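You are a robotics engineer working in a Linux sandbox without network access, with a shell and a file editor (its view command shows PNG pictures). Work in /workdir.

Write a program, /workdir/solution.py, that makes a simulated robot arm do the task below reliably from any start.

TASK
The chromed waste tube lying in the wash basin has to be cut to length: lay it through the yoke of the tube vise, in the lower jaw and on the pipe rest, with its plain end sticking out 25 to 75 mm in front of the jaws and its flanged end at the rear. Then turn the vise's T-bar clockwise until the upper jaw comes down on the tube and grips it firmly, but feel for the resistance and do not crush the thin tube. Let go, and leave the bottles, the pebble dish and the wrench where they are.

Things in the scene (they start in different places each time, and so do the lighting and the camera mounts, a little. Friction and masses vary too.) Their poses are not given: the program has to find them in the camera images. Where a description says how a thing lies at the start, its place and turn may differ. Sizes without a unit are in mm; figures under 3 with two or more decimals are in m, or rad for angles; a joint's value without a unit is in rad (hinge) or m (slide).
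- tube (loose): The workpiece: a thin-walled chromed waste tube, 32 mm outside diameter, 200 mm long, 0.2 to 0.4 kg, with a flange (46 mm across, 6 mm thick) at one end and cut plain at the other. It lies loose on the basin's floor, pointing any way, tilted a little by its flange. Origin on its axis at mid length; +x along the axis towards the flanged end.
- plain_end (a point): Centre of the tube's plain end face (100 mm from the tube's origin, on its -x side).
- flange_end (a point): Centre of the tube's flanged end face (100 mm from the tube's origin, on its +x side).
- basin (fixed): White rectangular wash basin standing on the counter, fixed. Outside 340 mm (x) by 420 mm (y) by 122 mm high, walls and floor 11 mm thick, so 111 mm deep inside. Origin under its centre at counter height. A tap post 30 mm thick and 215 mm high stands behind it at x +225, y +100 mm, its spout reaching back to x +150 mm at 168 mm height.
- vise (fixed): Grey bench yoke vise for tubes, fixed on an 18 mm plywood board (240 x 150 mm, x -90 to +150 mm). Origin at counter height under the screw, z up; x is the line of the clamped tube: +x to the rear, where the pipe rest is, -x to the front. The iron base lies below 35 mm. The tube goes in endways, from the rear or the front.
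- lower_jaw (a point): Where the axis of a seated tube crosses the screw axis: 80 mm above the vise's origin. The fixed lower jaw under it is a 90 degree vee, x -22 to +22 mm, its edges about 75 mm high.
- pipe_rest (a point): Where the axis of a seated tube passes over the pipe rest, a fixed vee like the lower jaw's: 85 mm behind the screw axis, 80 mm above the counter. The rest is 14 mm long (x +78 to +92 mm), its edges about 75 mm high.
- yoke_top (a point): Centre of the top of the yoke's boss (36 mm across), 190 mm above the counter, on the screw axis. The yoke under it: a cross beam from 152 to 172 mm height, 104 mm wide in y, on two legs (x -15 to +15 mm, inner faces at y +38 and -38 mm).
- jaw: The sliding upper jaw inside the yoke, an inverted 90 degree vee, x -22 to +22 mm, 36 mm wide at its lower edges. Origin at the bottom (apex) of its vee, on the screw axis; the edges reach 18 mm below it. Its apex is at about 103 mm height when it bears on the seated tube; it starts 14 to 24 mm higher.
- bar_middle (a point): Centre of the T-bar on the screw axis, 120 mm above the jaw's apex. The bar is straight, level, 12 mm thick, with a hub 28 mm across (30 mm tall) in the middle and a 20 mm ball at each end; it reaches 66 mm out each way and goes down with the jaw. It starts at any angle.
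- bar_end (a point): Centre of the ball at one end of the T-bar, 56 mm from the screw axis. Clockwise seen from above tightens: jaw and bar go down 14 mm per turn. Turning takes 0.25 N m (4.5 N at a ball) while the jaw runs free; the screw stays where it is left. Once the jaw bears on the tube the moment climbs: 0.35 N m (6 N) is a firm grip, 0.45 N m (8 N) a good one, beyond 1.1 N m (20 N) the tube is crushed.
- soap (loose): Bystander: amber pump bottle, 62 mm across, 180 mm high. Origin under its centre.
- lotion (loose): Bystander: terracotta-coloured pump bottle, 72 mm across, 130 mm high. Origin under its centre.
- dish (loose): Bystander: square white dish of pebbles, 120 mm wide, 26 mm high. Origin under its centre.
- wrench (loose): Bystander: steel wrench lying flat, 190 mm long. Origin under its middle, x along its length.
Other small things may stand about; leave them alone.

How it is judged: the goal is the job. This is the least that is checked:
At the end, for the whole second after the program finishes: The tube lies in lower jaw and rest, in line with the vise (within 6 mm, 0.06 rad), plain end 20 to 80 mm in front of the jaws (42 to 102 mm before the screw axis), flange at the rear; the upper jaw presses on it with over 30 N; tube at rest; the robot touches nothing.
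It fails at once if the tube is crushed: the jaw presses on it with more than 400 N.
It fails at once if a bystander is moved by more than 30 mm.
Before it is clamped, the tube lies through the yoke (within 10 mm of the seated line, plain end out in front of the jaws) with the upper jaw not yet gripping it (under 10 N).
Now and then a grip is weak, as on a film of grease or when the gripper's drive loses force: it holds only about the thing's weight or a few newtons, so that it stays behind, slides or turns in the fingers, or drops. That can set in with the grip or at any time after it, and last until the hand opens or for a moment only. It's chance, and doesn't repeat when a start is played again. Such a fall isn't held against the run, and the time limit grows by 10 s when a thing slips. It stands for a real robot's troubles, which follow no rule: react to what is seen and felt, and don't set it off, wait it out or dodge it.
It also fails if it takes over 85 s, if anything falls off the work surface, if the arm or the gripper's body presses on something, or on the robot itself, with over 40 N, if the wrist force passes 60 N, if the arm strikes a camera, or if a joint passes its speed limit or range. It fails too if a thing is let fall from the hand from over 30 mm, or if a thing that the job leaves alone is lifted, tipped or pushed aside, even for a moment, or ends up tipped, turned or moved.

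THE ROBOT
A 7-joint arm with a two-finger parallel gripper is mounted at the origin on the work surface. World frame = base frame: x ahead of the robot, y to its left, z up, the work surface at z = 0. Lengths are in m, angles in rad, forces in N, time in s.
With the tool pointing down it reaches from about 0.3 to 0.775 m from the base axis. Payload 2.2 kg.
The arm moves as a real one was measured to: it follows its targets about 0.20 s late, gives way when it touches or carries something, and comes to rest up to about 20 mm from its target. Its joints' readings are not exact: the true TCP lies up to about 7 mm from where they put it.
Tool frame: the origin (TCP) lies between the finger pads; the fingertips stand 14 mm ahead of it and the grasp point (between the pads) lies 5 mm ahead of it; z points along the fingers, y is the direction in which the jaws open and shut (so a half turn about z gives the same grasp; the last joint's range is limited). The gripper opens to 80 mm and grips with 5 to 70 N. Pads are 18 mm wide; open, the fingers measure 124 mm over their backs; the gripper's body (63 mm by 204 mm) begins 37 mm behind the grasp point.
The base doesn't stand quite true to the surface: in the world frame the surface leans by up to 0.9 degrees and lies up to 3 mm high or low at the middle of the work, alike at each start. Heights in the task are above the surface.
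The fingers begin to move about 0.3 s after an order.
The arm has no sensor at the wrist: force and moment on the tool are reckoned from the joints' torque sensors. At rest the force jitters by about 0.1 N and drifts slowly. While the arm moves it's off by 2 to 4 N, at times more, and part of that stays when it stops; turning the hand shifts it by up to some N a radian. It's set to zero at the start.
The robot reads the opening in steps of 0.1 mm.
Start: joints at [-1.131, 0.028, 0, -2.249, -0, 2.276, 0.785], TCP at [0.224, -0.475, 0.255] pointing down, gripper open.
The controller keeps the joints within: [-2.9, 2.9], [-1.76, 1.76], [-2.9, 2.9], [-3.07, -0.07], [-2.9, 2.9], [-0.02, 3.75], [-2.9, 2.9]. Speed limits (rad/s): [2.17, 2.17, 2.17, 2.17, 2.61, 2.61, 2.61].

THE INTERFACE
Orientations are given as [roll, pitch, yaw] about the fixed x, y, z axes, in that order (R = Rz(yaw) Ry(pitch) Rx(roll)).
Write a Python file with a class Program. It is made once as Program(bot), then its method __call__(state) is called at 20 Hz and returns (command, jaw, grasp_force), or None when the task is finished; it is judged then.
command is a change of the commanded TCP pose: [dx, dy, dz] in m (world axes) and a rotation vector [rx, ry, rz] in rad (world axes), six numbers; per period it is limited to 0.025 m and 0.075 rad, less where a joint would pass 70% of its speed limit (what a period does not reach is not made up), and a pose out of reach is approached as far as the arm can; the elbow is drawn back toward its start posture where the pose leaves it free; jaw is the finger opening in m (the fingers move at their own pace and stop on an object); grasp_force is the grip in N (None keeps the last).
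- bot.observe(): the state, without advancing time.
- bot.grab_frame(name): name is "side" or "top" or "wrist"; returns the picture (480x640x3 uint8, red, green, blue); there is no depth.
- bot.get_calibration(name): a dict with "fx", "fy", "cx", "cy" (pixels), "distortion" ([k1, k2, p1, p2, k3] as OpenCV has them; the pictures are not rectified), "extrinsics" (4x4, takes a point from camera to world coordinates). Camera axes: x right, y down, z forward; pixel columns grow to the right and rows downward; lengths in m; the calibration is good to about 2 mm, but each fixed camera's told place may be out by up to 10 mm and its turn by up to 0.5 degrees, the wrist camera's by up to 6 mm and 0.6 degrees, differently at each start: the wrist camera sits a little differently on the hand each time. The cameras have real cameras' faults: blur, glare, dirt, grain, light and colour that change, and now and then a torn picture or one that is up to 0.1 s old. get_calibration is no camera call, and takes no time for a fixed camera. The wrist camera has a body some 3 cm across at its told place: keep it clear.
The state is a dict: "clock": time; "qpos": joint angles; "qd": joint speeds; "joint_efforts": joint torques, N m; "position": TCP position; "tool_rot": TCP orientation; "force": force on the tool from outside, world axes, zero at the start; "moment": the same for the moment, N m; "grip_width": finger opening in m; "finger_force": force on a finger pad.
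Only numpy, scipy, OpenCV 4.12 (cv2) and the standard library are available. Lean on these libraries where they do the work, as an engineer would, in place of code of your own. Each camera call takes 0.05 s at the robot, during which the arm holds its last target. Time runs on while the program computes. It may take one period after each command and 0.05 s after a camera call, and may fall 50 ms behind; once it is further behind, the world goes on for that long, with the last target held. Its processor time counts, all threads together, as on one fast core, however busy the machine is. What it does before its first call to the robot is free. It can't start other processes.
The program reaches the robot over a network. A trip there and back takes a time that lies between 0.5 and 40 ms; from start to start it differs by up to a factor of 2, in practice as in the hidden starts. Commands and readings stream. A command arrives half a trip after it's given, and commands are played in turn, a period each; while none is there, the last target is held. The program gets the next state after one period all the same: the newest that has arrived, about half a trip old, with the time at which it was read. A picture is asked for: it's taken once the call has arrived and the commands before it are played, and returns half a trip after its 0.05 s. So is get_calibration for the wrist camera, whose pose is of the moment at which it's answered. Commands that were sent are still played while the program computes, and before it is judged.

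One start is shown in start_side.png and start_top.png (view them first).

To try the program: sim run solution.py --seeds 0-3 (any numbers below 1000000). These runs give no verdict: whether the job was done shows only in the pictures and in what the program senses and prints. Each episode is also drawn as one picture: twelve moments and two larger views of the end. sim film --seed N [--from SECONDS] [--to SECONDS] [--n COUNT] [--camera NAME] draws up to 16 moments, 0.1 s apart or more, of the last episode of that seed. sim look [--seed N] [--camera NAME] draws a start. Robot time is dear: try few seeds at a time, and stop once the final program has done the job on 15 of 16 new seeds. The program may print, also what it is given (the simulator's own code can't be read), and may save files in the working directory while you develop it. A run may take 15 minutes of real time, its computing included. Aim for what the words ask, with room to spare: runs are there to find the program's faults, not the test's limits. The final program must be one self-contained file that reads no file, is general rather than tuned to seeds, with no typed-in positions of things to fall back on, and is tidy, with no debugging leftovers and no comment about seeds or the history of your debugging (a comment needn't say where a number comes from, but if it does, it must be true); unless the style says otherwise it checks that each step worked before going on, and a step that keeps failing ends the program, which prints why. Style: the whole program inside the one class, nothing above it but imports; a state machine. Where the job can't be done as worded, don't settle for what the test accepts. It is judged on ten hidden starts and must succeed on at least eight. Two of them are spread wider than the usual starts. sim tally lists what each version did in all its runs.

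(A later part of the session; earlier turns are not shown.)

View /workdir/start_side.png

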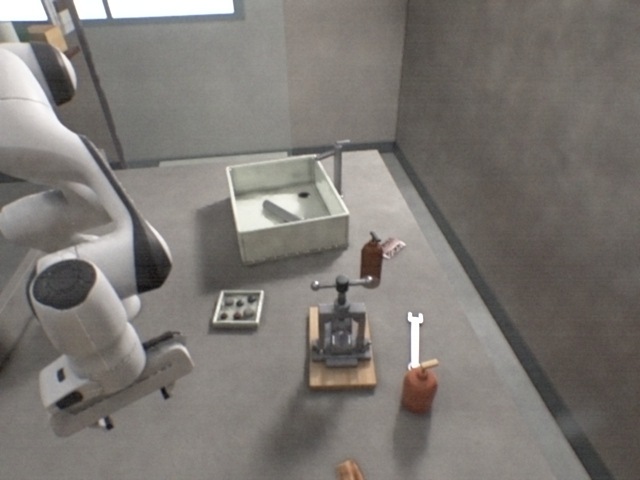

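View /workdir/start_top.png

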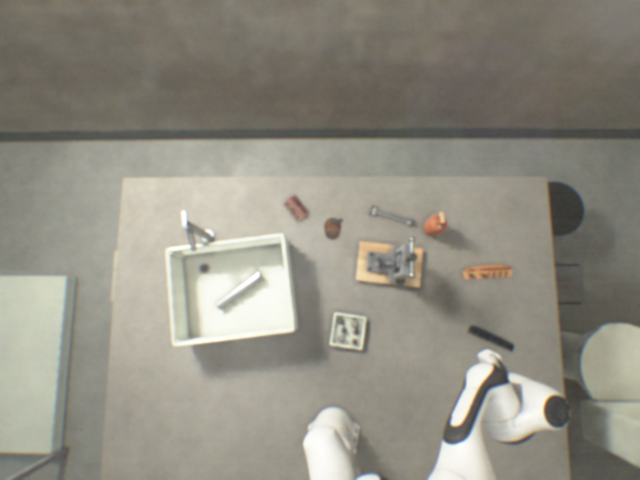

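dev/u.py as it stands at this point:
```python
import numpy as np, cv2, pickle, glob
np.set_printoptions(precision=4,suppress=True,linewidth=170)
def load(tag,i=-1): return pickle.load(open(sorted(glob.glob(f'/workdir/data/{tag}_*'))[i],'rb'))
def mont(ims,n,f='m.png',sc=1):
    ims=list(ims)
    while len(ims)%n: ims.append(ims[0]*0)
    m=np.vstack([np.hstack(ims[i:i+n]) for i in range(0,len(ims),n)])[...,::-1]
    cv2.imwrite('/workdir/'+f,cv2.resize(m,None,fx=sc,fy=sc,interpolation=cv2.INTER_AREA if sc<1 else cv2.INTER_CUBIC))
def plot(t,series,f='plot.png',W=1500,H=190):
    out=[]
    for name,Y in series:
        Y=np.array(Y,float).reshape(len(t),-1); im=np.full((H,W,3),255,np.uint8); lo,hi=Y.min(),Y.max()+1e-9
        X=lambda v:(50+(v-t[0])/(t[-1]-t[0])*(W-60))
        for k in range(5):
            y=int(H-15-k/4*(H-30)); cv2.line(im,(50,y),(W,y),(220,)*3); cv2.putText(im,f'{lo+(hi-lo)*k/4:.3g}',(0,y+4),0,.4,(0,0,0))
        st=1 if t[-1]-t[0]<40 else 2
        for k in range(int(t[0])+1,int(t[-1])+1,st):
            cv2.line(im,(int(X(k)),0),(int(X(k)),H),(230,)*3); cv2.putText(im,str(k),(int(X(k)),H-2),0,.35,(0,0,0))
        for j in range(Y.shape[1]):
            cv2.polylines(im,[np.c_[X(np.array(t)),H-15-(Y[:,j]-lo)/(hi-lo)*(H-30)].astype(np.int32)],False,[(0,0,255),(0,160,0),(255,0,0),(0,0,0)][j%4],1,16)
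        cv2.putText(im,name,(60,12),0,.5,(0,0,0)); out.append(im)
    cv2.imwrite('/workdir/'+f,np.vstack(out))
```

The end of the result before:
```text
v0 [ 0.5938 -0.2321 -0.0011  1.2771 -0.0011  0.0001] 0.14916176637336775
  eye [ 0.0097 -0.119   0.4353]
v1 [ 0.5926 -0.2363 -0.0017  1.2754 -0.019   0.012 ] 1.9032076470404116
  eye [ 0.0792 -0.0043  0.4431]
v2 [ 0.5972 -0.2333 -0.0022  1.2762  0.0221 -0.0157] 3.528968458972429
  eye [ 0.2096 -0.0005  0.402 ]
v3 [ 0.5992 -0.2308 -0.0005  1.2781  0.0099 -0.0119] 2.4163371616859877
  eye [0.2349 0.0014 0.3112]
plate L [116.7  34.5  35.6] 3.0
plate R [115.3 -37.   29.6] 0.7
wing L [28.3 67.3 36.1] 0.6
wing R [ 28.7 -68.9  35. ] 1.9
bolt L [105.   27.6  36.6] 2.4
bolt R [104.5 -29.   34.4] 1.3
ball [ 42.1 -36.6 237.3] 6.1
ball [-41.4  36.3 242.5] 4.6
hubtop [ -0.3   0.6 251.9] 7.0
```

```bash
cd /workdir; cat > dev/vis.txt <<'E'
    # ------------------------------------------------------------------ pictures

    def _shoot(self, name):
        """An undistorted picture with its camera; the median of three removes tears and grain."""
        a, b, c = (self.bot.grab_frame(name) for _ in range(3))
        picture = np.maximum(np.minimum(a, b), np.minimum(np.maximum(a, b), c))
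        return self._view(picture, self.bot.get_calibration(name), name == "wrist")

    def _view(self, picture, cal, on_wrist):
        K = np.array([[cal["fx"], 0, cal["cx"]], [0, cal["fy"], cal["cy"]], [0, 0, 1]])
        image = cv2.undistort(picture, K, np.asarray(cal["distortion"], float)).astype(np.float32)
        view = SimpleNamespace(image=image, K=K, pose=np.array(cal["extrinsics"], float),
                               hidden=np.zeros(image.shape[:2], np.float32))
        view.smooth = cv2.GaussianBlur(image, (0, 0), 0.9)
        view.field = self._edge_field(view.smooth)
        if on_wrist:
            view.width = self.state["grip_width"]
            view.pose[:3, 3] += view.pose[:3, :3] @ self.mount[:3, :3].T @ self.mount_shift
            self._hide_fingers(view)
        return view

    def _hide_fingers(self, view):
        on_tool = self._on_tool(view, self.mount_shift)
        for side in (-1, 1):
            corners = np.array([(x, side * (view.width / 2 + y), z) for x in (-0.011, 0.011)
                                for y, z in ((-0.001, 0.015), (0.017, 0.015), (-0.001, -0.03), (0.03, -0.03))])
            outline = cv2.convexHull(self._project(on_tool, corners).astype(np.int32))
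            cv2.fillConvexPoly(view.hidden, outline, 1)

    def _on_tool(self, view, shift):
        """The same wrist picture, with its camera placed in the tool frame."""
        pose = self.mount.copy()
        pose[:3, 3] += shift
        return SimpleNamespace(**{**vars(view), "pose": pose})

    @staticmethod
    def _project(view, points):
        rays = (points - view.pose[:3, 3]) @ (view.pose[:3, :3] @ view.K.T)
        return rays[..., :2] / np.maximum(rays[..., 2:], 1e-3)

    @staticmethod
    def _sample(image, pixels, border=cv2.BORDER_CONSTANT):
        grid = pixels.reshape(-1, pixels.shape[-2], 2).astype(np.float32)
        values = cv2.remap(image, grid, None, cv2.INTER_LINEAR, borderMode=border)
        return values.reshape(pixels.shape[:-1] + image.shape[2:])

    @staticmethod
    def _edge_field(image):
        """Per pixel the gradient's doubled angle as a vector: length near 1 on an edge, 0 off it."""
        gx, gy = (cv2.Sobel(image, -1, i, 1 - i).reshape(*image.shape[:2], -1) for i in (1, 0))
        xx, yy, xy = (np.einsum("ijk,ijk->ij", p, q) for p, q in ((gx, gx), (gy, gy), (gx, gy)))
        scale = xx + yy + 12 * np.median((xx + yy)[::4, ::4]) + 100
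        return np.dstack([(xx - yy) / scale, 2 * xy / scale])

    # ------------------------------------------------------------------ matching edge models
    # A model is an array [..., n, 2, 3] of short straight pieces of edge.

    def _trace(self, view, edges):
        """Pixel, unit normal and visibility of each piece of edge."""
        ends = self._project(view, edges)
        pixel, along = ends.mean(-2), ends[..., 1, :] - ends[..., 0, :]
        normal = along[..., ::-1] * (1, -1) / (np.linalg.norm(along, axis=-1, keepdims=True) + 1e-9)
        size = np.array(view.hidden.shape[::-1])
        seen = ((pixel > 4) & (pixel < size - 5)).all(-1) & (self._sample(view.hidden, pixel) < 0.5)
        return pixel, normal, seen

    def _support(self, view, edges):
        """How well the picture's edges agree with the visible part of a model, up to 1."""
        pixel, normal, seen = self._trace(view, edges)
        field = self._sample(view.field, pixel)
        nx, ny = normal[..., 0], normal[..., 1]
        agree = field[..., 0] * (nx * nx - ny * ny) + field[..., 1] * 2 * nx * ny
        return (agree * seen).sum(-1) / np.maximum(seen.sum(-1), 0.4 * seen.shape[-1])

    def _nearest_edges(self, view, edges, reach):
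        """Where the picture has an edge within `reach` pixels across each piece, and how sure that is."""
        pixel, normal, seen = self._trace(view, edges)
        steps = np.arange(-reach - 2, reach + 3)
        line = pixel[:, None] + steps[:, None] * normal[:, None]
        along = 1.5 * normal[:, None, ::-1] * (1, -1)
        profile = sum(self._sample(view.smooth, line + k * along, cv2.BORDER_REPLICATE) for k in (-1, 0, 1))
        slope = np.linalg.norm(profile[:, 2:] - profile[:, :-2], axis=-1) / 6
        left, middle, right = slope[:, :-2], slope[:, 1:-1], slope[:, 2:]
        peaks = np.sqrt(middle) * (middle >= left) * (middle > right) * np.exp(-(steps[2:-2] / reach) ** 2)
        best = np.arange(len(pixel)), peaks.argmax(1)
        a, b, c = left[best], middle[best], right[best]
        offset = steps[2:-2][best[1]] + 0.5 * (a - c) / np.minimum(a - 2 * b + c, -1e-6) * (peaks[best] > 0)
        weight = seen * (peaks[best] > 0) * b * b / (b * b + 9)
        return pixel + offset[:, None] * normal, normal, weight

    def _fit(self, views, model, start, spread, reaches=(8, 5, 3, 2), prior=None):
        """Robust fit of model(x, eye) to the pictures' edges; x lies within about `spread` of the prior."""
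        x, spread = np.array(start, float), np.array(spread, float)
        prior = x.copy() if prior is None else prior
        for reach in reaches:
            matches = [self._nearest_edges(v, model(x, v.pose[:3, 3]), reach) for v in views]
            weight = np.concatenate([m[2] for m in matches])

            def misses(u):
                pixels = (self._project(v, model(prior + u * spread, v.pose[:3, 3])).mean(1) for v in views)
                miss = np.concatenate([((p - m[0]) * m[1]).sum(1) for p, m in zip(pixels, matches)])
                scale = 0.3 * reach
                return np.r_[0.4 * weight * miss / (1 + (miss / scale) ** 2) ** 0.35, u]

            x = prior + spread * least_squares(misses, (x - prior) / spread, max_nfev=4).x
        return x, float(np.mean([self._support(v, model(x, v.pose[:3, 3])) for v in views]))

    def _flatten(self, view, height, low, high, cell):
        """The picture as seen straight from above, for things at the given height."""
        x, y = np.meshgrid(np.arange(low[0], high[0], cell), np.arange(low[1], high[1], cell))
        pixels = self._project(view, np.dstack([x, y, np.full_like(x, height)]))
        return self._sample(view.smooth, pixels, cv2.BORDER_REPLICATE)

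    def _find_rectangles(self, flat, low, cell, size, step, count=1):
        """The best few (score, x, y, yaw) of a rectangle's outline in a flattened picture."""
        field = self._edge_field(flat)
        half = int(np.hypot(*size) / 2 / cell) + 2
        field = cv2.copyMakeBorder(field, half, half, half, half, cv2.BORDER_CONSTANT)
        corners = np.array([(1, 1), (-1, 1), (-1, -1), (1, -1), (1, 1)]) * size / 2 / cell
        found = []
        for yaw in np.arange(0, np.pi, step):
            template = np.zeros((2 * half + 1, 2 * half + 1, 2), np.float32)
            points = np.round((corners @ self._frame(0, 0, 0, yaw)[:2, :2].T + half) * 16).astype(int)
            for i, sign in enumerate((-1, 1, -1, 1)):
                colour = sign * np.cos(2 * yaw), sign * np.sin(2 * yaw)
                cv2.line(template, points[i], points[i + 1], colour, shift=4)
            _, score, _, place = cv2.minMaxLoc(cv2.matchTemplate(field, template, cv2.TM_CCORR))
            found.append((score / (template ** 2).sum(), *(np.array(place) * cell + low), yaw))
        return sorted(found, reverse=True)[:count]

    @staticmethod
    def _woodiness(flat):
        return 400 * (flat[..., 0] - flat[..., 2]) / (flat.sum(-1) + 30)

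    # ------------------------------------------------------------------ shapes

    @staticmethod
    def _frame(x, y, z, yaw, pitch=0.0, roll=0.0):
        frame = np.eye(4)
        frame[:3, :3] = Rotation.from_euler("xyz", (roll, pitch, yaw)).as_matrix()
        frame[:3, 3] = x, y, z
        return frame

    @staticmethod
    def _apply(frame, points):
        return np.asarray(points) @ frame[:3, :3].T + frame[:3, 3]

    @staticmethod
    def _line(a, b, count):
        points = np.asarray(a) + np.arange(count + 1)[:, None] / count * np.subtract(b, a)
        return np.stack([points[:-1], points[1:]], 1)

    @staticmethod
    def _arc(centre, middle, side, radius, half_angle, count):
        angles = (np.arange(count + 1)[:, None] * 2 / count - 1) * half_angle
        points = centre + radius * (np.cos(angles) * middle + np.sin(angles) * side)
        return np.stack([points[:-1], points[1:]], 1)

    @staticmethod
    def _facing(centre, axis, eye):
        """Unit vectors across an axis, toward the eye and sideways, and the eye's distance from it."""
        toward = eye - centre
        toward = toward - (toward @ axis) * axis
        distance = np.linalg.norm(toward)
        toward = toward / distance
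        return toward, axis[[1, 2, 0]] * toward[[2, 0, 1]] - axis[[2, 0, 1]] * toward[[1, 2, 0]], distance

    def _flanks(self, centre, axis, radius, start, end, eye, count):
        """The two straight outlines of a cylinder."""
        toward, side, distance = self._facing(centre, axis, eye)
        cos = min(radius / distance, 0.99)
        line = self._line(centre + start * axis, centre + end * axis, count) + radius * cos * toward
        return [line + sign * radius * np.sqrt(1 - cos * cos) * side for sign in (-1, 1)]

    def _rim(self, centre, outward, radius, eye, count):
        """The half of a cylinder's end circle that is part of its outline."""
        toward, side, _ = self._facing(centre, outward, eye)
        return self._arc(centre, -toward if (eye - centre) @ outward > 0 else toward, side, radius, 1.3, count)

    def _finger_edges(self, width):
        """Edges of the dark fingertips as the wrist camera sees them, in the tool frame."""
        lines = (((9, 1, 14), (9, 8.5, 14), 10), ((9, 9.1, 13), (9, 9.1, 1), 8),
                 ((8, 0, 14), (4, 0, 14), 3), ((7, 8.3, -0.3), (-4, 7.3, -2.2), 5))
        edges = np.concatenate([self._line(*line) for line in lines]) / 1000 + (0, width / 2, 0)
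        return np.concatenate([edges, edges * (1, -1, 1)])

    def _tube_edges(self, tube, eye):
        """Outline of the tube (x, y, z, yaw, pitch)."""
        centre, axis = tube[:3], self._axis(tube)
        return np.concatenate([*self._flanks(centre, axis, 0.016, -0.097, 0.088, eye, 24),
                               self._rim(centre - 0.100 * axis, -axis, 0.016, eye, 10),
                               self._rim(centre + 0.100 * axis, axis, 0.023, eye, 14),
                               self._rim(centre + 0.094 * axis, -axis, 0.023, eye, 14)[[0, 1, 2, -3, -2, -1]],
                               *self._flanks(centre, axis, 0.023, 0.094, 0.100, eye, 2)])

    @staticmethod
    def _axis(pose):
        return np.array([np.cos(pose[3]) * np.cos(pose[4]), np.sin(pose[3]) * np.cos(pose[4]), -np.sin(pose[4])])

    def _vise_body(self):
        """Edges of board, base and yoke that show from above and behind, in the vise frame."""
        lines = (((150, 0, 18), (150, 72, 18), 8), ((146, 75, 18), (40, 75, 18), 14),
                 ((115, 0, 30), (115, 33, 30), 5), ((112, 36, 30), (45, 36, 30), 9),
                 ((28, 42, 35), (28, 66, 35), 3), ((15, 52, 172), (-15, 52, 172), 5),
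                 ((-15, 24, 172), (-15, 50, 172), 5), ((15, 0, 152), (15, 36, 152), 5),
                 ((15, 38, 90), (15, 38, 135), 4))
        edges = np.concatenate([self._line(*line) for line in lines]) / 1000
        return np.concatenate([edges, edges * (1, -1, 1)])

    def _bar_edges(self, centre, angle, eye):
        """Outline of the T-bar with its hub and balls."""
        axis, up = np.array([np.cos(angle), np.sin(angle), 0]), np.array([0.0, 0, 1])
        edges = [self._rim(centre + 0.015 * up, up, 0.014, eye, 8)]
        for way in (axis, -axis):
            ball = centre + 0.056 * way
            sight = (ball - eye) / np.linalg.norm(ball - eye)
            outward, side, _ = self._facing(ball, sight, ball + way)
            edges += [*self._flanks(centre, way, 0.006, 0.02, 0.045, eye, 5),
                      self._arc(ball, outward, side, 0.010, 2.2, 12)]
        return np.concatenate(edges)

    def _vise_edges(self, vise, eye):
        """Edges of the vise (x, y, z, yaw, pitch, roll, height of the bar, angle of the bar)."""
        frame = self._frame(*vise[:6])
        bar = self._bar_edges(self._apply(frame, (0, 0, vise[6])), vise[7], eye)
        return np.concatenate([self._apply(frame, self.vise_body), bar])

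    # ------------------------------------------------------------------ finding things

    def _measure_mount(self, views):
        """Where the wrist camera really sits on the hand, from the fingertips in its pictures."""
        views = [self._on_tool(v, 0) for v in views]
        for view in views:
            view.hidden = np.zeros_like(view.hidden)
        edges = self._finger_edges(views[0].width)
        steps = np.arange(-0.009, 0.0091, 0.001)
        shifts = np.stack(np.meshgrid(steps, steps, steps[::2]), -1).reshape(-1, 3) @ self.mount[:3, :3].T
        scores = sum(self._support(v, edges[::2] - shifts[:, None, None]) for v in views)
        return self._fit(views, lambda shift, eye: edges - shift, shifts[scores.argmax()], [0.005] * 3, (6, 4, 3))

    def _measure_vise(self, view, near):
        """The vise's pose and its bar's height and angle; `near` is the rough middle of its board."""
        low = near - 0.17
        flat = self._woodiness(self._flatten(view, 0.018, low, near + 0.17, 0.003))
        _, x, y, yaw = self._find_rectangles(flat, low, 0.003, (0.24, 0.15), np.radians(2))[0]
        fits = []
        for turn in (yaw, yaw - np.pi):
            start = x - 0.03 * np.cos(turn), y - 0.03 * np.sin(turn), 0, turn, 0, 0
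            fits.append(self._fit([view], lambda p, eye: self._apply(self._frame(*p), self.vise_body), start,
                                  (0.01, 0.01, 0.006, 0.05, 0.008, 0.008), (10, 6, 4)))
        body = max(fits, key=lambda fit: fit[1])[0]
        frame, eye = self._frame(*body), view.pose[:3, 3]
        bars = [(height, angle) for height in np.arange(0.220, 0.251, 0.003) for angle in np.arange(0, np.pi, 0.06)]
        models = np.array([self._bar_edges(self._apply(frame, (0, 0, h)), a, eye) for h, a in bars])
        start = np.r_[body, bars[self._support(view, models).argmax()]]
        return self._refine_vise([view], start)

    def _refine_vise(self, views, start):
        prior = np.r_[start[:4], 0, 0, start[6:]]
        return self._fit(views, self._vise_edges, start, (0.01, 0.01, 0.01, 0.05, 0.008, 0.008, 0.01, 0.1), prior=prior)

    def _search_tube(self, view, near, radius, floor):
        """The tube lying on a level floor within `radius` of a place."""
        low, height = near - radius, floor + 0.0195
        flat = self._flatten(view, height, low, near + radius, 0.003)
        fits = []
        for _, x, y, yaw in self._find_rectangles(flat, low, 0.003, (0.2, 0.033), np.radians(2.5), 3):
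            for turn in (yaw, yaw - np.pi):
                fits.append(self._refine_tube([view], (x, y, height, turn, self.LYING_PITCH), reaches=(8, 4, 2)))
        return max(fits, key=lambda fit: fit[1])

    def _refine_tube(self, views, start, reaches=(10, 6, 4, 3)):
        return self._fit(views, self._tube_edges, start, (0.01, 0.01, 0.004, 0.1, 0.01), reaches)
E
cat > dev/mkvis.sh <<'E'
(cat <<'X'
from types import SimpleNamespace
import cv2, numpy as np
from scipy.optimize import least_squares
from scipy.spatial.transform import Rotation
class V:
    LYING_PITCH=-0.036
    def __init__(self):
        self.mount=np.eye(4); self.mount[:3,:3]=Rotation.from_matrix([[0.0004,-0.9379,-0.3469],[1,.0003,.0005],[-.0003,-.3469,.9379]]).as_matrix(); self.mount[:3,3]=.0754,-.0008,-.079
        self.mount_shift=np.zeros(3); self.state={'grip_width':.08}; self.vise_body=self._vise_body()
X
cat /workdir/dev/vis.txt) > /workdir/dev/vis.py
E
sh dev/mkvis.sh; cd dev; cat >> u.py <<'E'
def draw(P,view,edges,im=None,sc=2,col=(255,0,0)):
    if im is None: im=cv2.resize(np.clip(view.image,0,255).astype(np.uint8),None,fx=sc,fy=sc,interpolation=cv2.INTER_CUBIC)
    for p in P._project(view,edges).mean(1):
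        if np.abs(p).max()<5000: cv2.circle(im,tuple(np.round(((p+.5)*sc-.5)*16).astype(int)),20,col,-1,16,4)
    return im
E
cat > t1.py <<'E'
from u import *; from vis import V; import time
cv2.setNumThreads(1)
P=V(); d=load('p1'); S={s['name']:s for s in d['shots']}
ims=[]
for i in [9]+list(range(22,31)):
    v=P._view(cv2.imread(f'../pics/look_{i}.png')[...,::-1].copy(),S['v0']['c'],True); t=time.process_time()
    x,s=P._measure_mount([v]); print(x*1e3,np.linalg.norm(x)*1e3,s,time.process_time()-t)
    ims.append(draw(P,P._on_tool(v,x),P._finger_edges(.08),sc=1.5)[480:])
mont(ims,2)
for k in ['v0','v1','v2','v3','b0','b1','j32','j0']:
    P.state=S[k]['st']; v=P._view(S[k]['im'],S[k]['c'],True); x,s=P._measure_mount([v]); print(k,x*1e3,s)
    if k=='b1': sh=x
P.mount_shift=sh; ims=[]
for k in ['v1','v2','v3','v3b']:
    P.state=S[k]['st']; t=time.process_time(); v=P._view(S[k]['im'],S[k]['c'],True); t1=time.process_time()
    x,s=P._measure_vise(v,np.array([.605,-.19])); print(k,x,s,t1-t,time.process_time()-t1,P._apply(P._frame(*x[:6]),(.022,0,.08)))
    ims.append(draw(P,v,P._vise_edges(x,v.pose[:3,3]))[:,340:940])
for k in ['b0','b1']:
    P.state=S[k]['st']; v=P._view(S[k]['im'],S[k]['c'],True); t1=time.process_time()
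    x,s=P._search_tube(v,np.array([.55,.32]),.19,.011); print(k,x,s,time.process_time()-t1)
    ims.append(draw(P,v,P._tube_edges(x,v.pose[:3,3]))[:,240:840])
mont(ims,3,'m2.png')
E
python3 t1.py
```

View /workdir/m.png

View /workdir/m2.png

```text
[ 2.8701 -2.2287  5.6176] 6.6903761575892755 0.8621215988806414 0.028359991999999945
[2.3291 3.961  4.9497] 6.753775659653369 0.850562913873889 0.020580886000000076
[ 4.2765 -0.6079  3.7367] 5.711442280781683 0.8727481080400408 0.020318166000000026
[-0.6392 -0.2692  6.4013] 6.438794754229559 0.88290094430349 0.019589614999999894
[-0.8261 -0.1364 -0.9023] 1.230952941540958 0.9217103575963317 0.019811156000000052
[-3.8002 -1.3123  1.0381] 4.152198351677765 0.9130036865337464 0.019820715999999905
[-0.4269 -2.      8.3618] 8.608225761664741 0.7865771438603139 0.020137695000000067
[1.1002 2.3799 5.4009] 6.00366930998774 0.8173486866254309 0.019953886000000143
[-0.0586 -2.2087  5.792 ] 6.1991430928029105 0.8498865667890078 0.020027564999999914
[ 4.7165 -1.3351  2.0226] 5.302749114713275 0.9400604859877068 0.019941004999999956
v0 [ 3.4067 -2.3586  4.726 ] 0.76917928438593
v1 [ 3.7542 -2.225   5.346 ] 0.8258094487580621
v2 [ 3.6284 -2.2518  5.1537] 0.6747538200804629
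v3 [ 3.5275 -2.244   5.1409] 0.7437631092838033
b0 [ 3.5951 -2.3719  4.9843] 0.8392146748180631
b1 [ 3.3691 -2.1998  5.3267] 0.9161606825142337
j32 [ 3.2792 -2.0937  5.4487] 0.9556364383548737
j0 [ 3.7975 -2.1575  4.8953] 0.8201232012494698
v1 [ 0.5911 -0.2307 -0.0094  1.2717  0.0011 -0.0024  0.2394  0.5936] 0.6959776368230265 0.009361307000000041 0.3441836349999998 [ 0.5975 -0.2096  0.0706]
v2 [ 0.5965 -0.2288 -0.0046  1.2773 -0.0006 -0.0037  0.2374  0.6012] 0.6524242894787288 0.009698618000000048 0.34368174500000004 [ 0.6025 -0.2077  0.0754]
v3 [ 0.5979 -0.2237  0.003   1.2805  0.0005 -0.0004  0.2355  0.6389] 0.5130948947020498 0.009945997999999623 0.3448970450000002 [ 0.6041 -0.2026  0.083 ]
v3b [ 0.5872 -0.2647 -0.0041  1.2798 -0.0003 -0.0007  0.2377  1.3932] 0.35664314311736106 0.009758157000000267 0.3418597329999997 [ 0.5935 -0.2436  0.0759]
b0 [ 0.5596  0.3412  0.0306 -3.1144 -0.0361] 0.5212957578455952 0.24209136599999992
b1 [ 0.5543  0.3416  0.0294 -3.1233 -0.0363] 0.6107645655996001 0.2439411680000001
```

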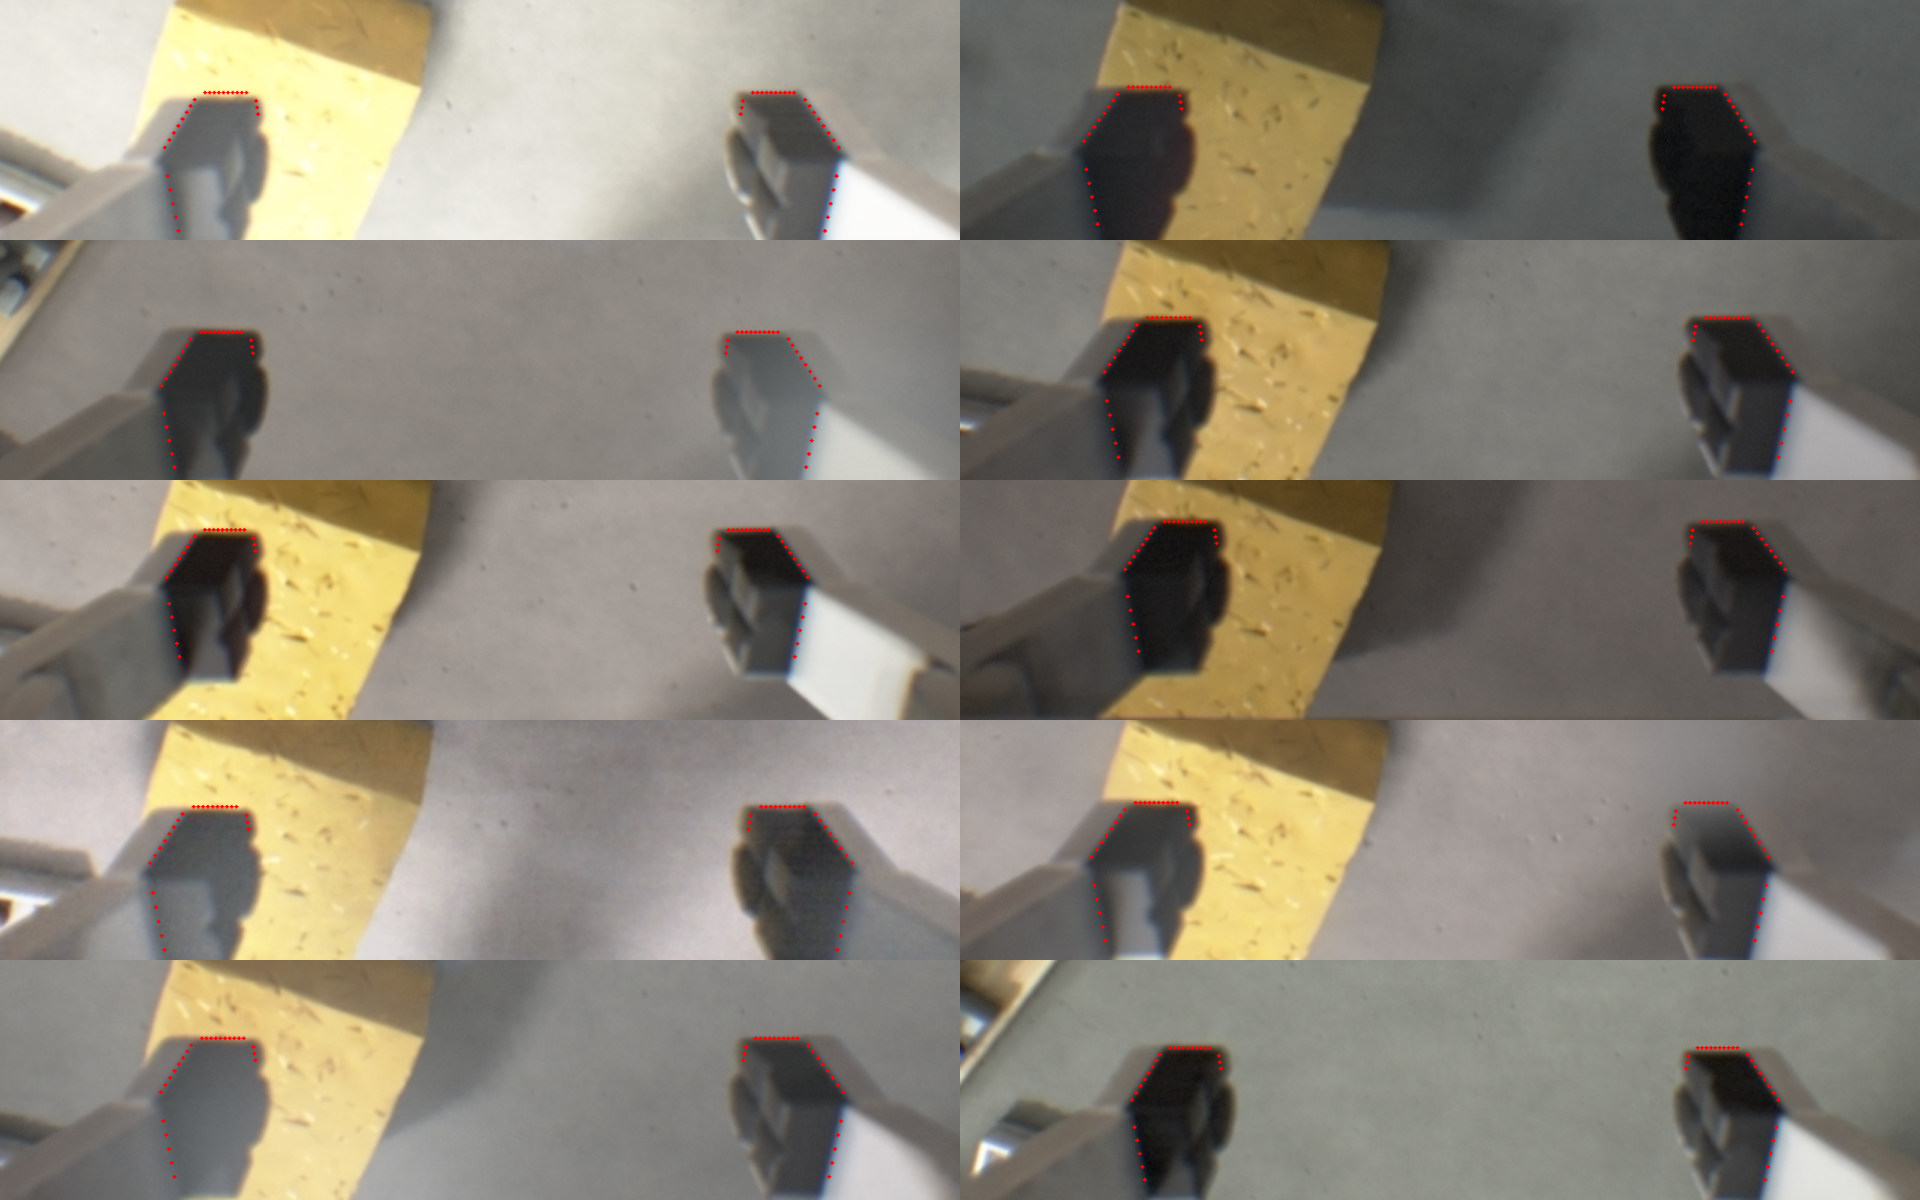

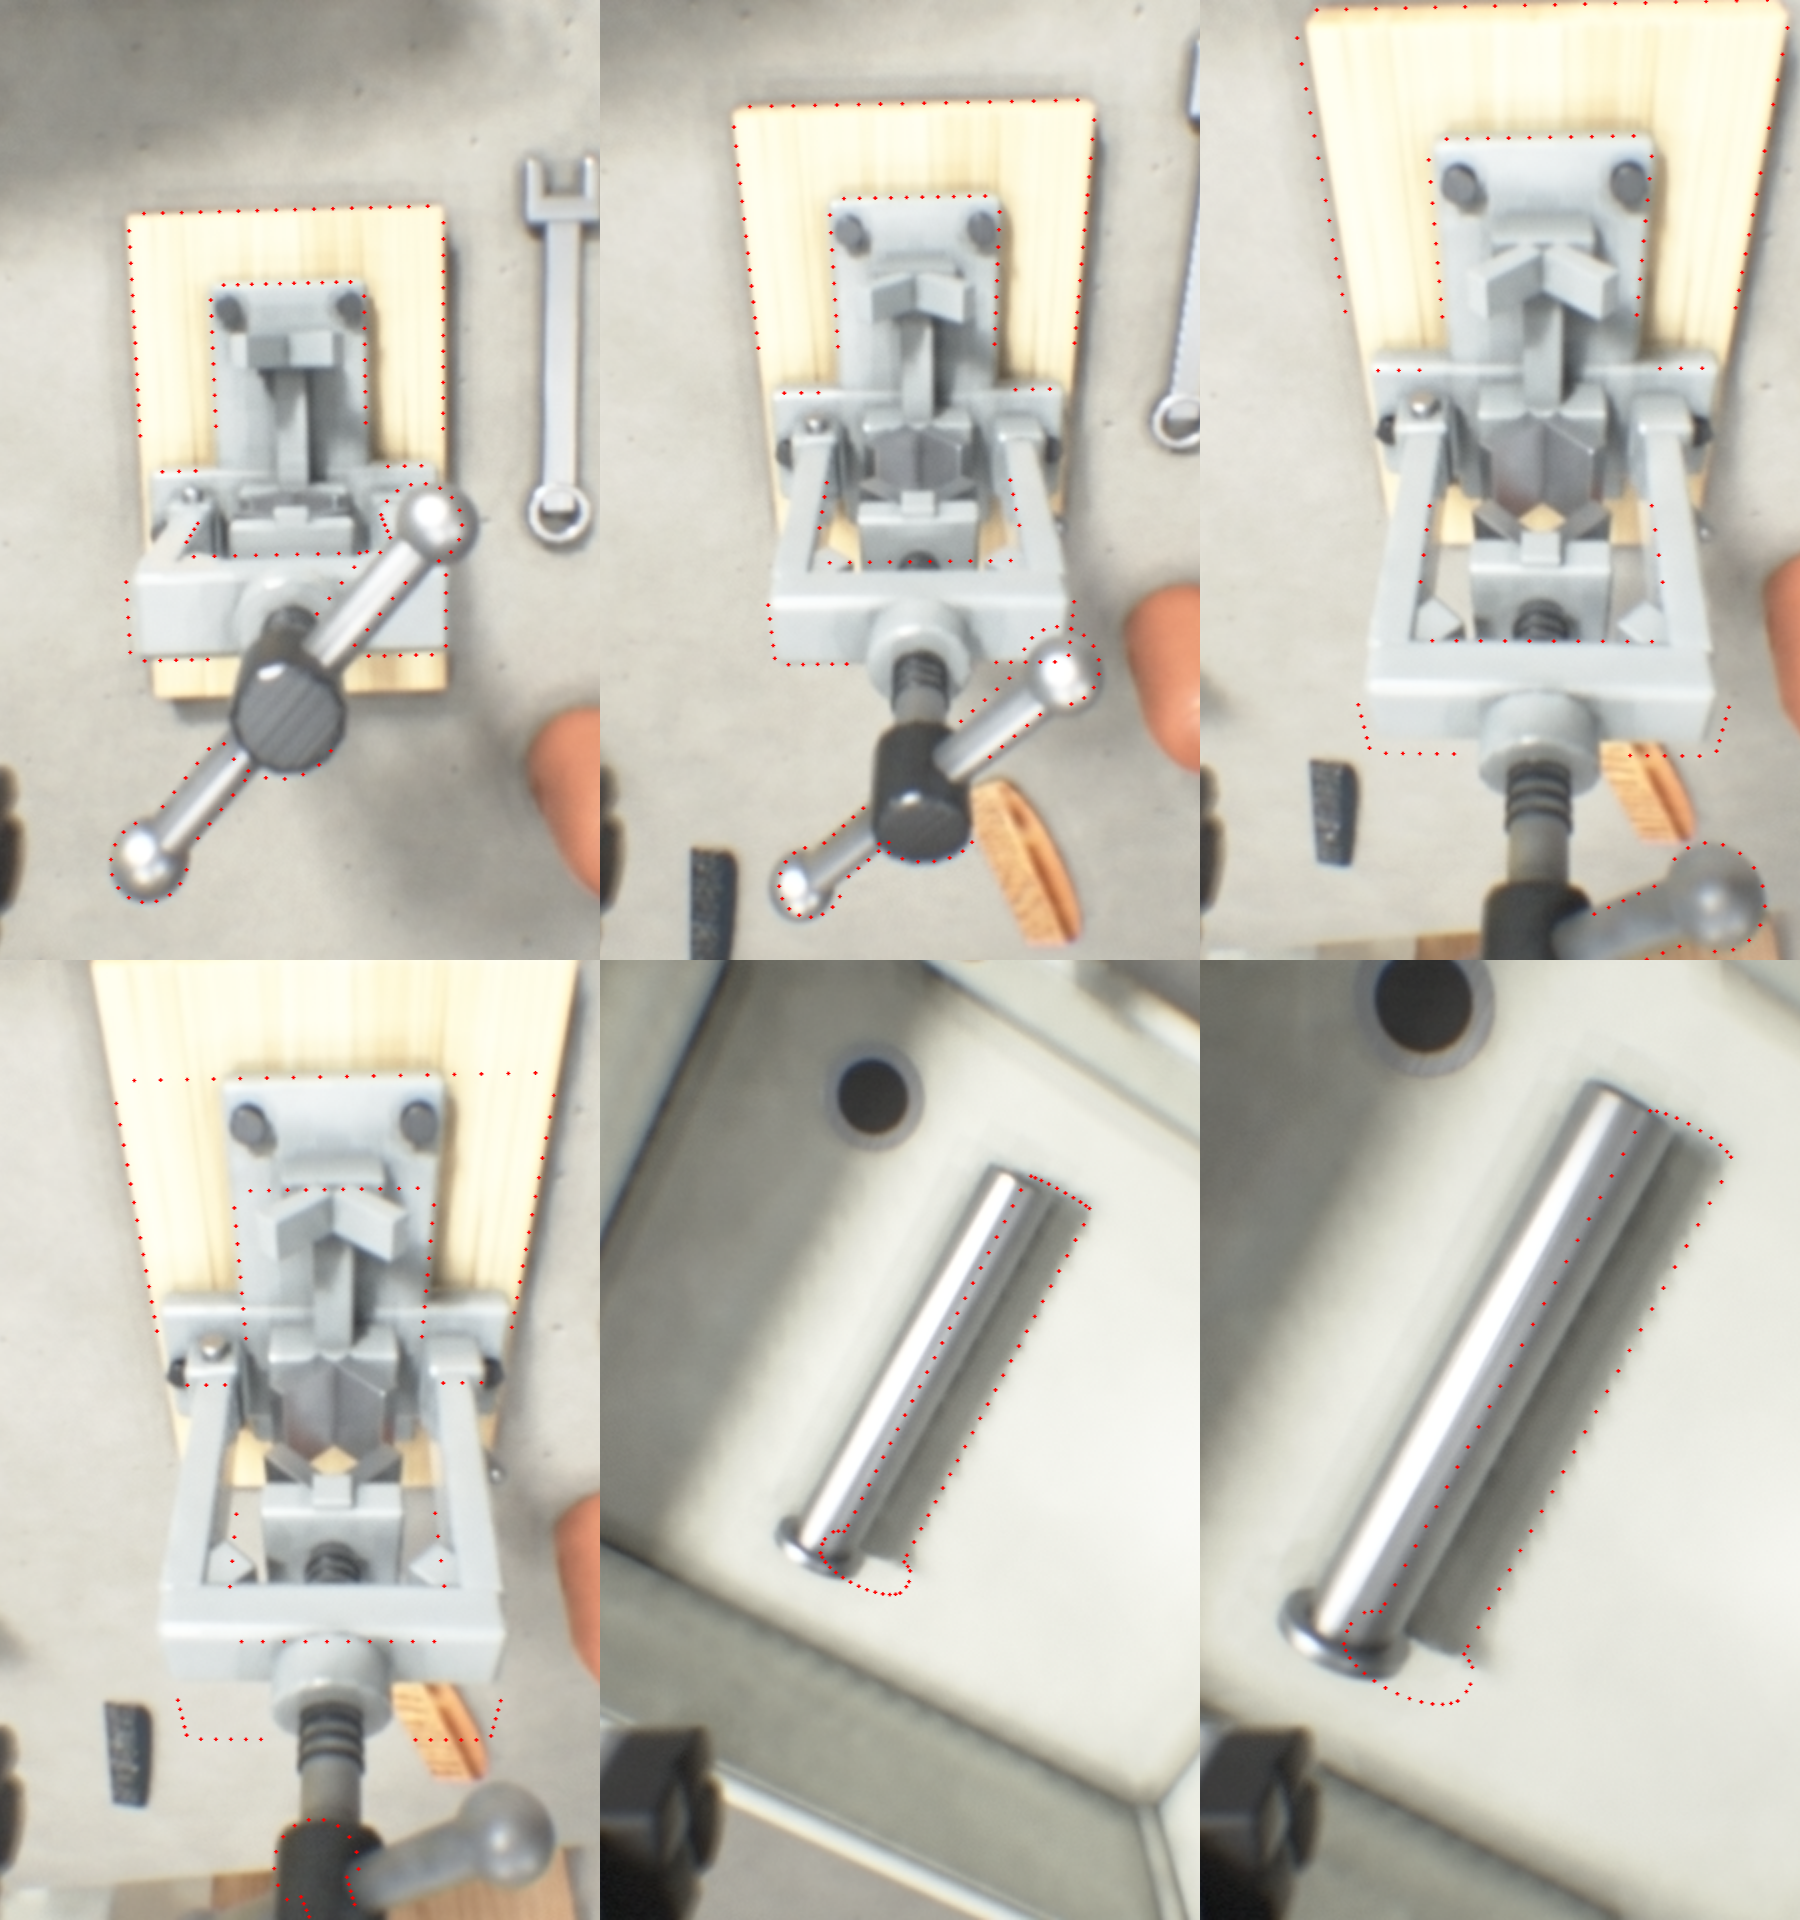

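```bash
cd /workdir/dev; python3 - <<'E'
s=open('vis.txt').read()
a=s.index("    def _search_tube"); b=s.index("    def _refine_tube")
s=s[:a]+'''    def _search_tube(self, view, near, radius, floor):
        """The tube lying on a level floor within `radius` of a place, and its score."""
        low, height, eye = near - radius, floor + 0.0195, view.pose[:3, 3]
        flat = self._flatten(view, height, low, near + radius, 0.003)
        offsets = np.stack(np.meshgrid(np.arange(-0.018, 0.019, 0.002), np.arange(-0.027, 0.028, 0.0015), 0), -1)
        starts = []
        for _, x, y, yaw in self._find_rectangles(flat, low, 0.003, (0.2, 0.033), np.radians(2), 3, filled=True):
            for turn in (yaw, yaw - np.pi):
                tube = np.array([x, y, height, turn, self.LYING_PITCH])
                shifts = self._apply(self._frame(0, 0, 0, turn), offsets.reshape(-1, 3))
                scores = self._tube_score(view, tube, shifts[:, None, None])
                starts.append((scores.max(), tube + np.r_[shifts[scores.argmax()], 0, 0]))
        starts.sort(key=lambda start: -start[0])
        tubes = [self._refine_tube([view], tube, (4, 3, 2)) for _, tube in starts[:4]]
        return max(((tube, self._tube_score(view, tube)) for tube in tubes), key=lambda fit: fit[1])

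    def _tube_score(self, view, tube, shifts=0):
        """Support for flanks, ends and lengthwise shading; a shadow has the flanks but not the rest."""
        eye = view.pose[:3, 3]
        edges = self._tube_edges(tube, eye)
        streaks = np.concatenate([line for radius in (0.002, 0.006, 0.010, 0.013) for line in
                                  self._flanks(tube[:3], self._axis(tube), radius, -0.09, 0.08, eye, 3)])
        parts = ((0.3, edges[:48:2]), (0.2, edges[48:58]), (0.3, edges[58:]), (0.2, streaks))
        return sum(weight * self._support(view, part + shifts) for weight, part in parts)

'''+s[b:]
s=s.replace("(0.01, 0.01, 0.004, 0.1, 0.01), reaches)","(0.01, 0.01, 0.004, 0.1, 0.01), reaches)[0]")
s=s.replace("size, step, count=1):","size, step, count=1, filled=False):")
s=s.replace('''            for i, sign in enumerate((-1, 1, -1, 1)):''','''            if filled:
                cv2.fillConvexPoly(template, points, (-0.2 * np.cos(2 * yaw), -0.2 * np.sin(2 * yaw)), shift=4)
            for i, sign in enumerate((-1, 1, -1, 1)):''')
s=s.replace("score / (template ** 2).sum()","score / np.linalg.norm(template, axis=2).sum()")
open('vis.txt','w').write(s)
E
sh mkvis.sh; cat > t2.py <<'E'
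from u import *; from vis import *; import time
P=V(); d=load('p1'); S={s['name']:s for s in d['shots']}
P.mount_shift=np.array([3.4,-2.2,5.3])/1e3-np.array([0,0,0.003])
ims=[]
for k in ['b0','b1']:
    P.state=S[k]['st']; v=P._view(S[k]['im'],S[k]['c'],True); t1=time.process_time()
    x,s=P._search_tube(v,np.array([.55,.32]),.19,.011); print(k,x,s,time.process_time()-t1)
    ims.append(draw(P,v,P._tube_edges(x,v.pose[:3,3]))[:,240:840])
known=np.array([.597,-.231,-.002,1.277,0,0,.238,.6])
for k in ['v1','v2','v3']:
    P.state=S[k]['st']; v=P._view(S[k]['im'],S[k]['c'],True)
    x,s=P._refine_vise([v],known); print(k,x,s)
    ims.append(draw(P,v,P._vise_edges(x,v.pose[:3,3]))[:,340:940])
mont(ims,3,'m2.png')
E
python3 t2.py
```

View /workdir/m2.png

```text
b0 [ 0.5602  0.3617  0.0308 -3.1427 -0.0357] 0.6168110125712514 0.347973238
b1 [ 0.5533  0.3635  0.0282 -3.1293 -0.0351] 0.7004451414921778 0.3492061289999999
v1 [ 0.5926 -0.2316 -0.0052  1.2876  0.0012  0.006   0.2343  0.5722] 0.6643632234303115
v2 [ 0.5967 -0.2283 -0.0017  1.278  -0.001  -0.0027  0.238   0.5721] 0.664362960953446
v3 [ 0.5972 -0.2293 -0.      1.2724 -0.0006 -0.0024  0.2372  0.6013] 0.4928958089862247
```

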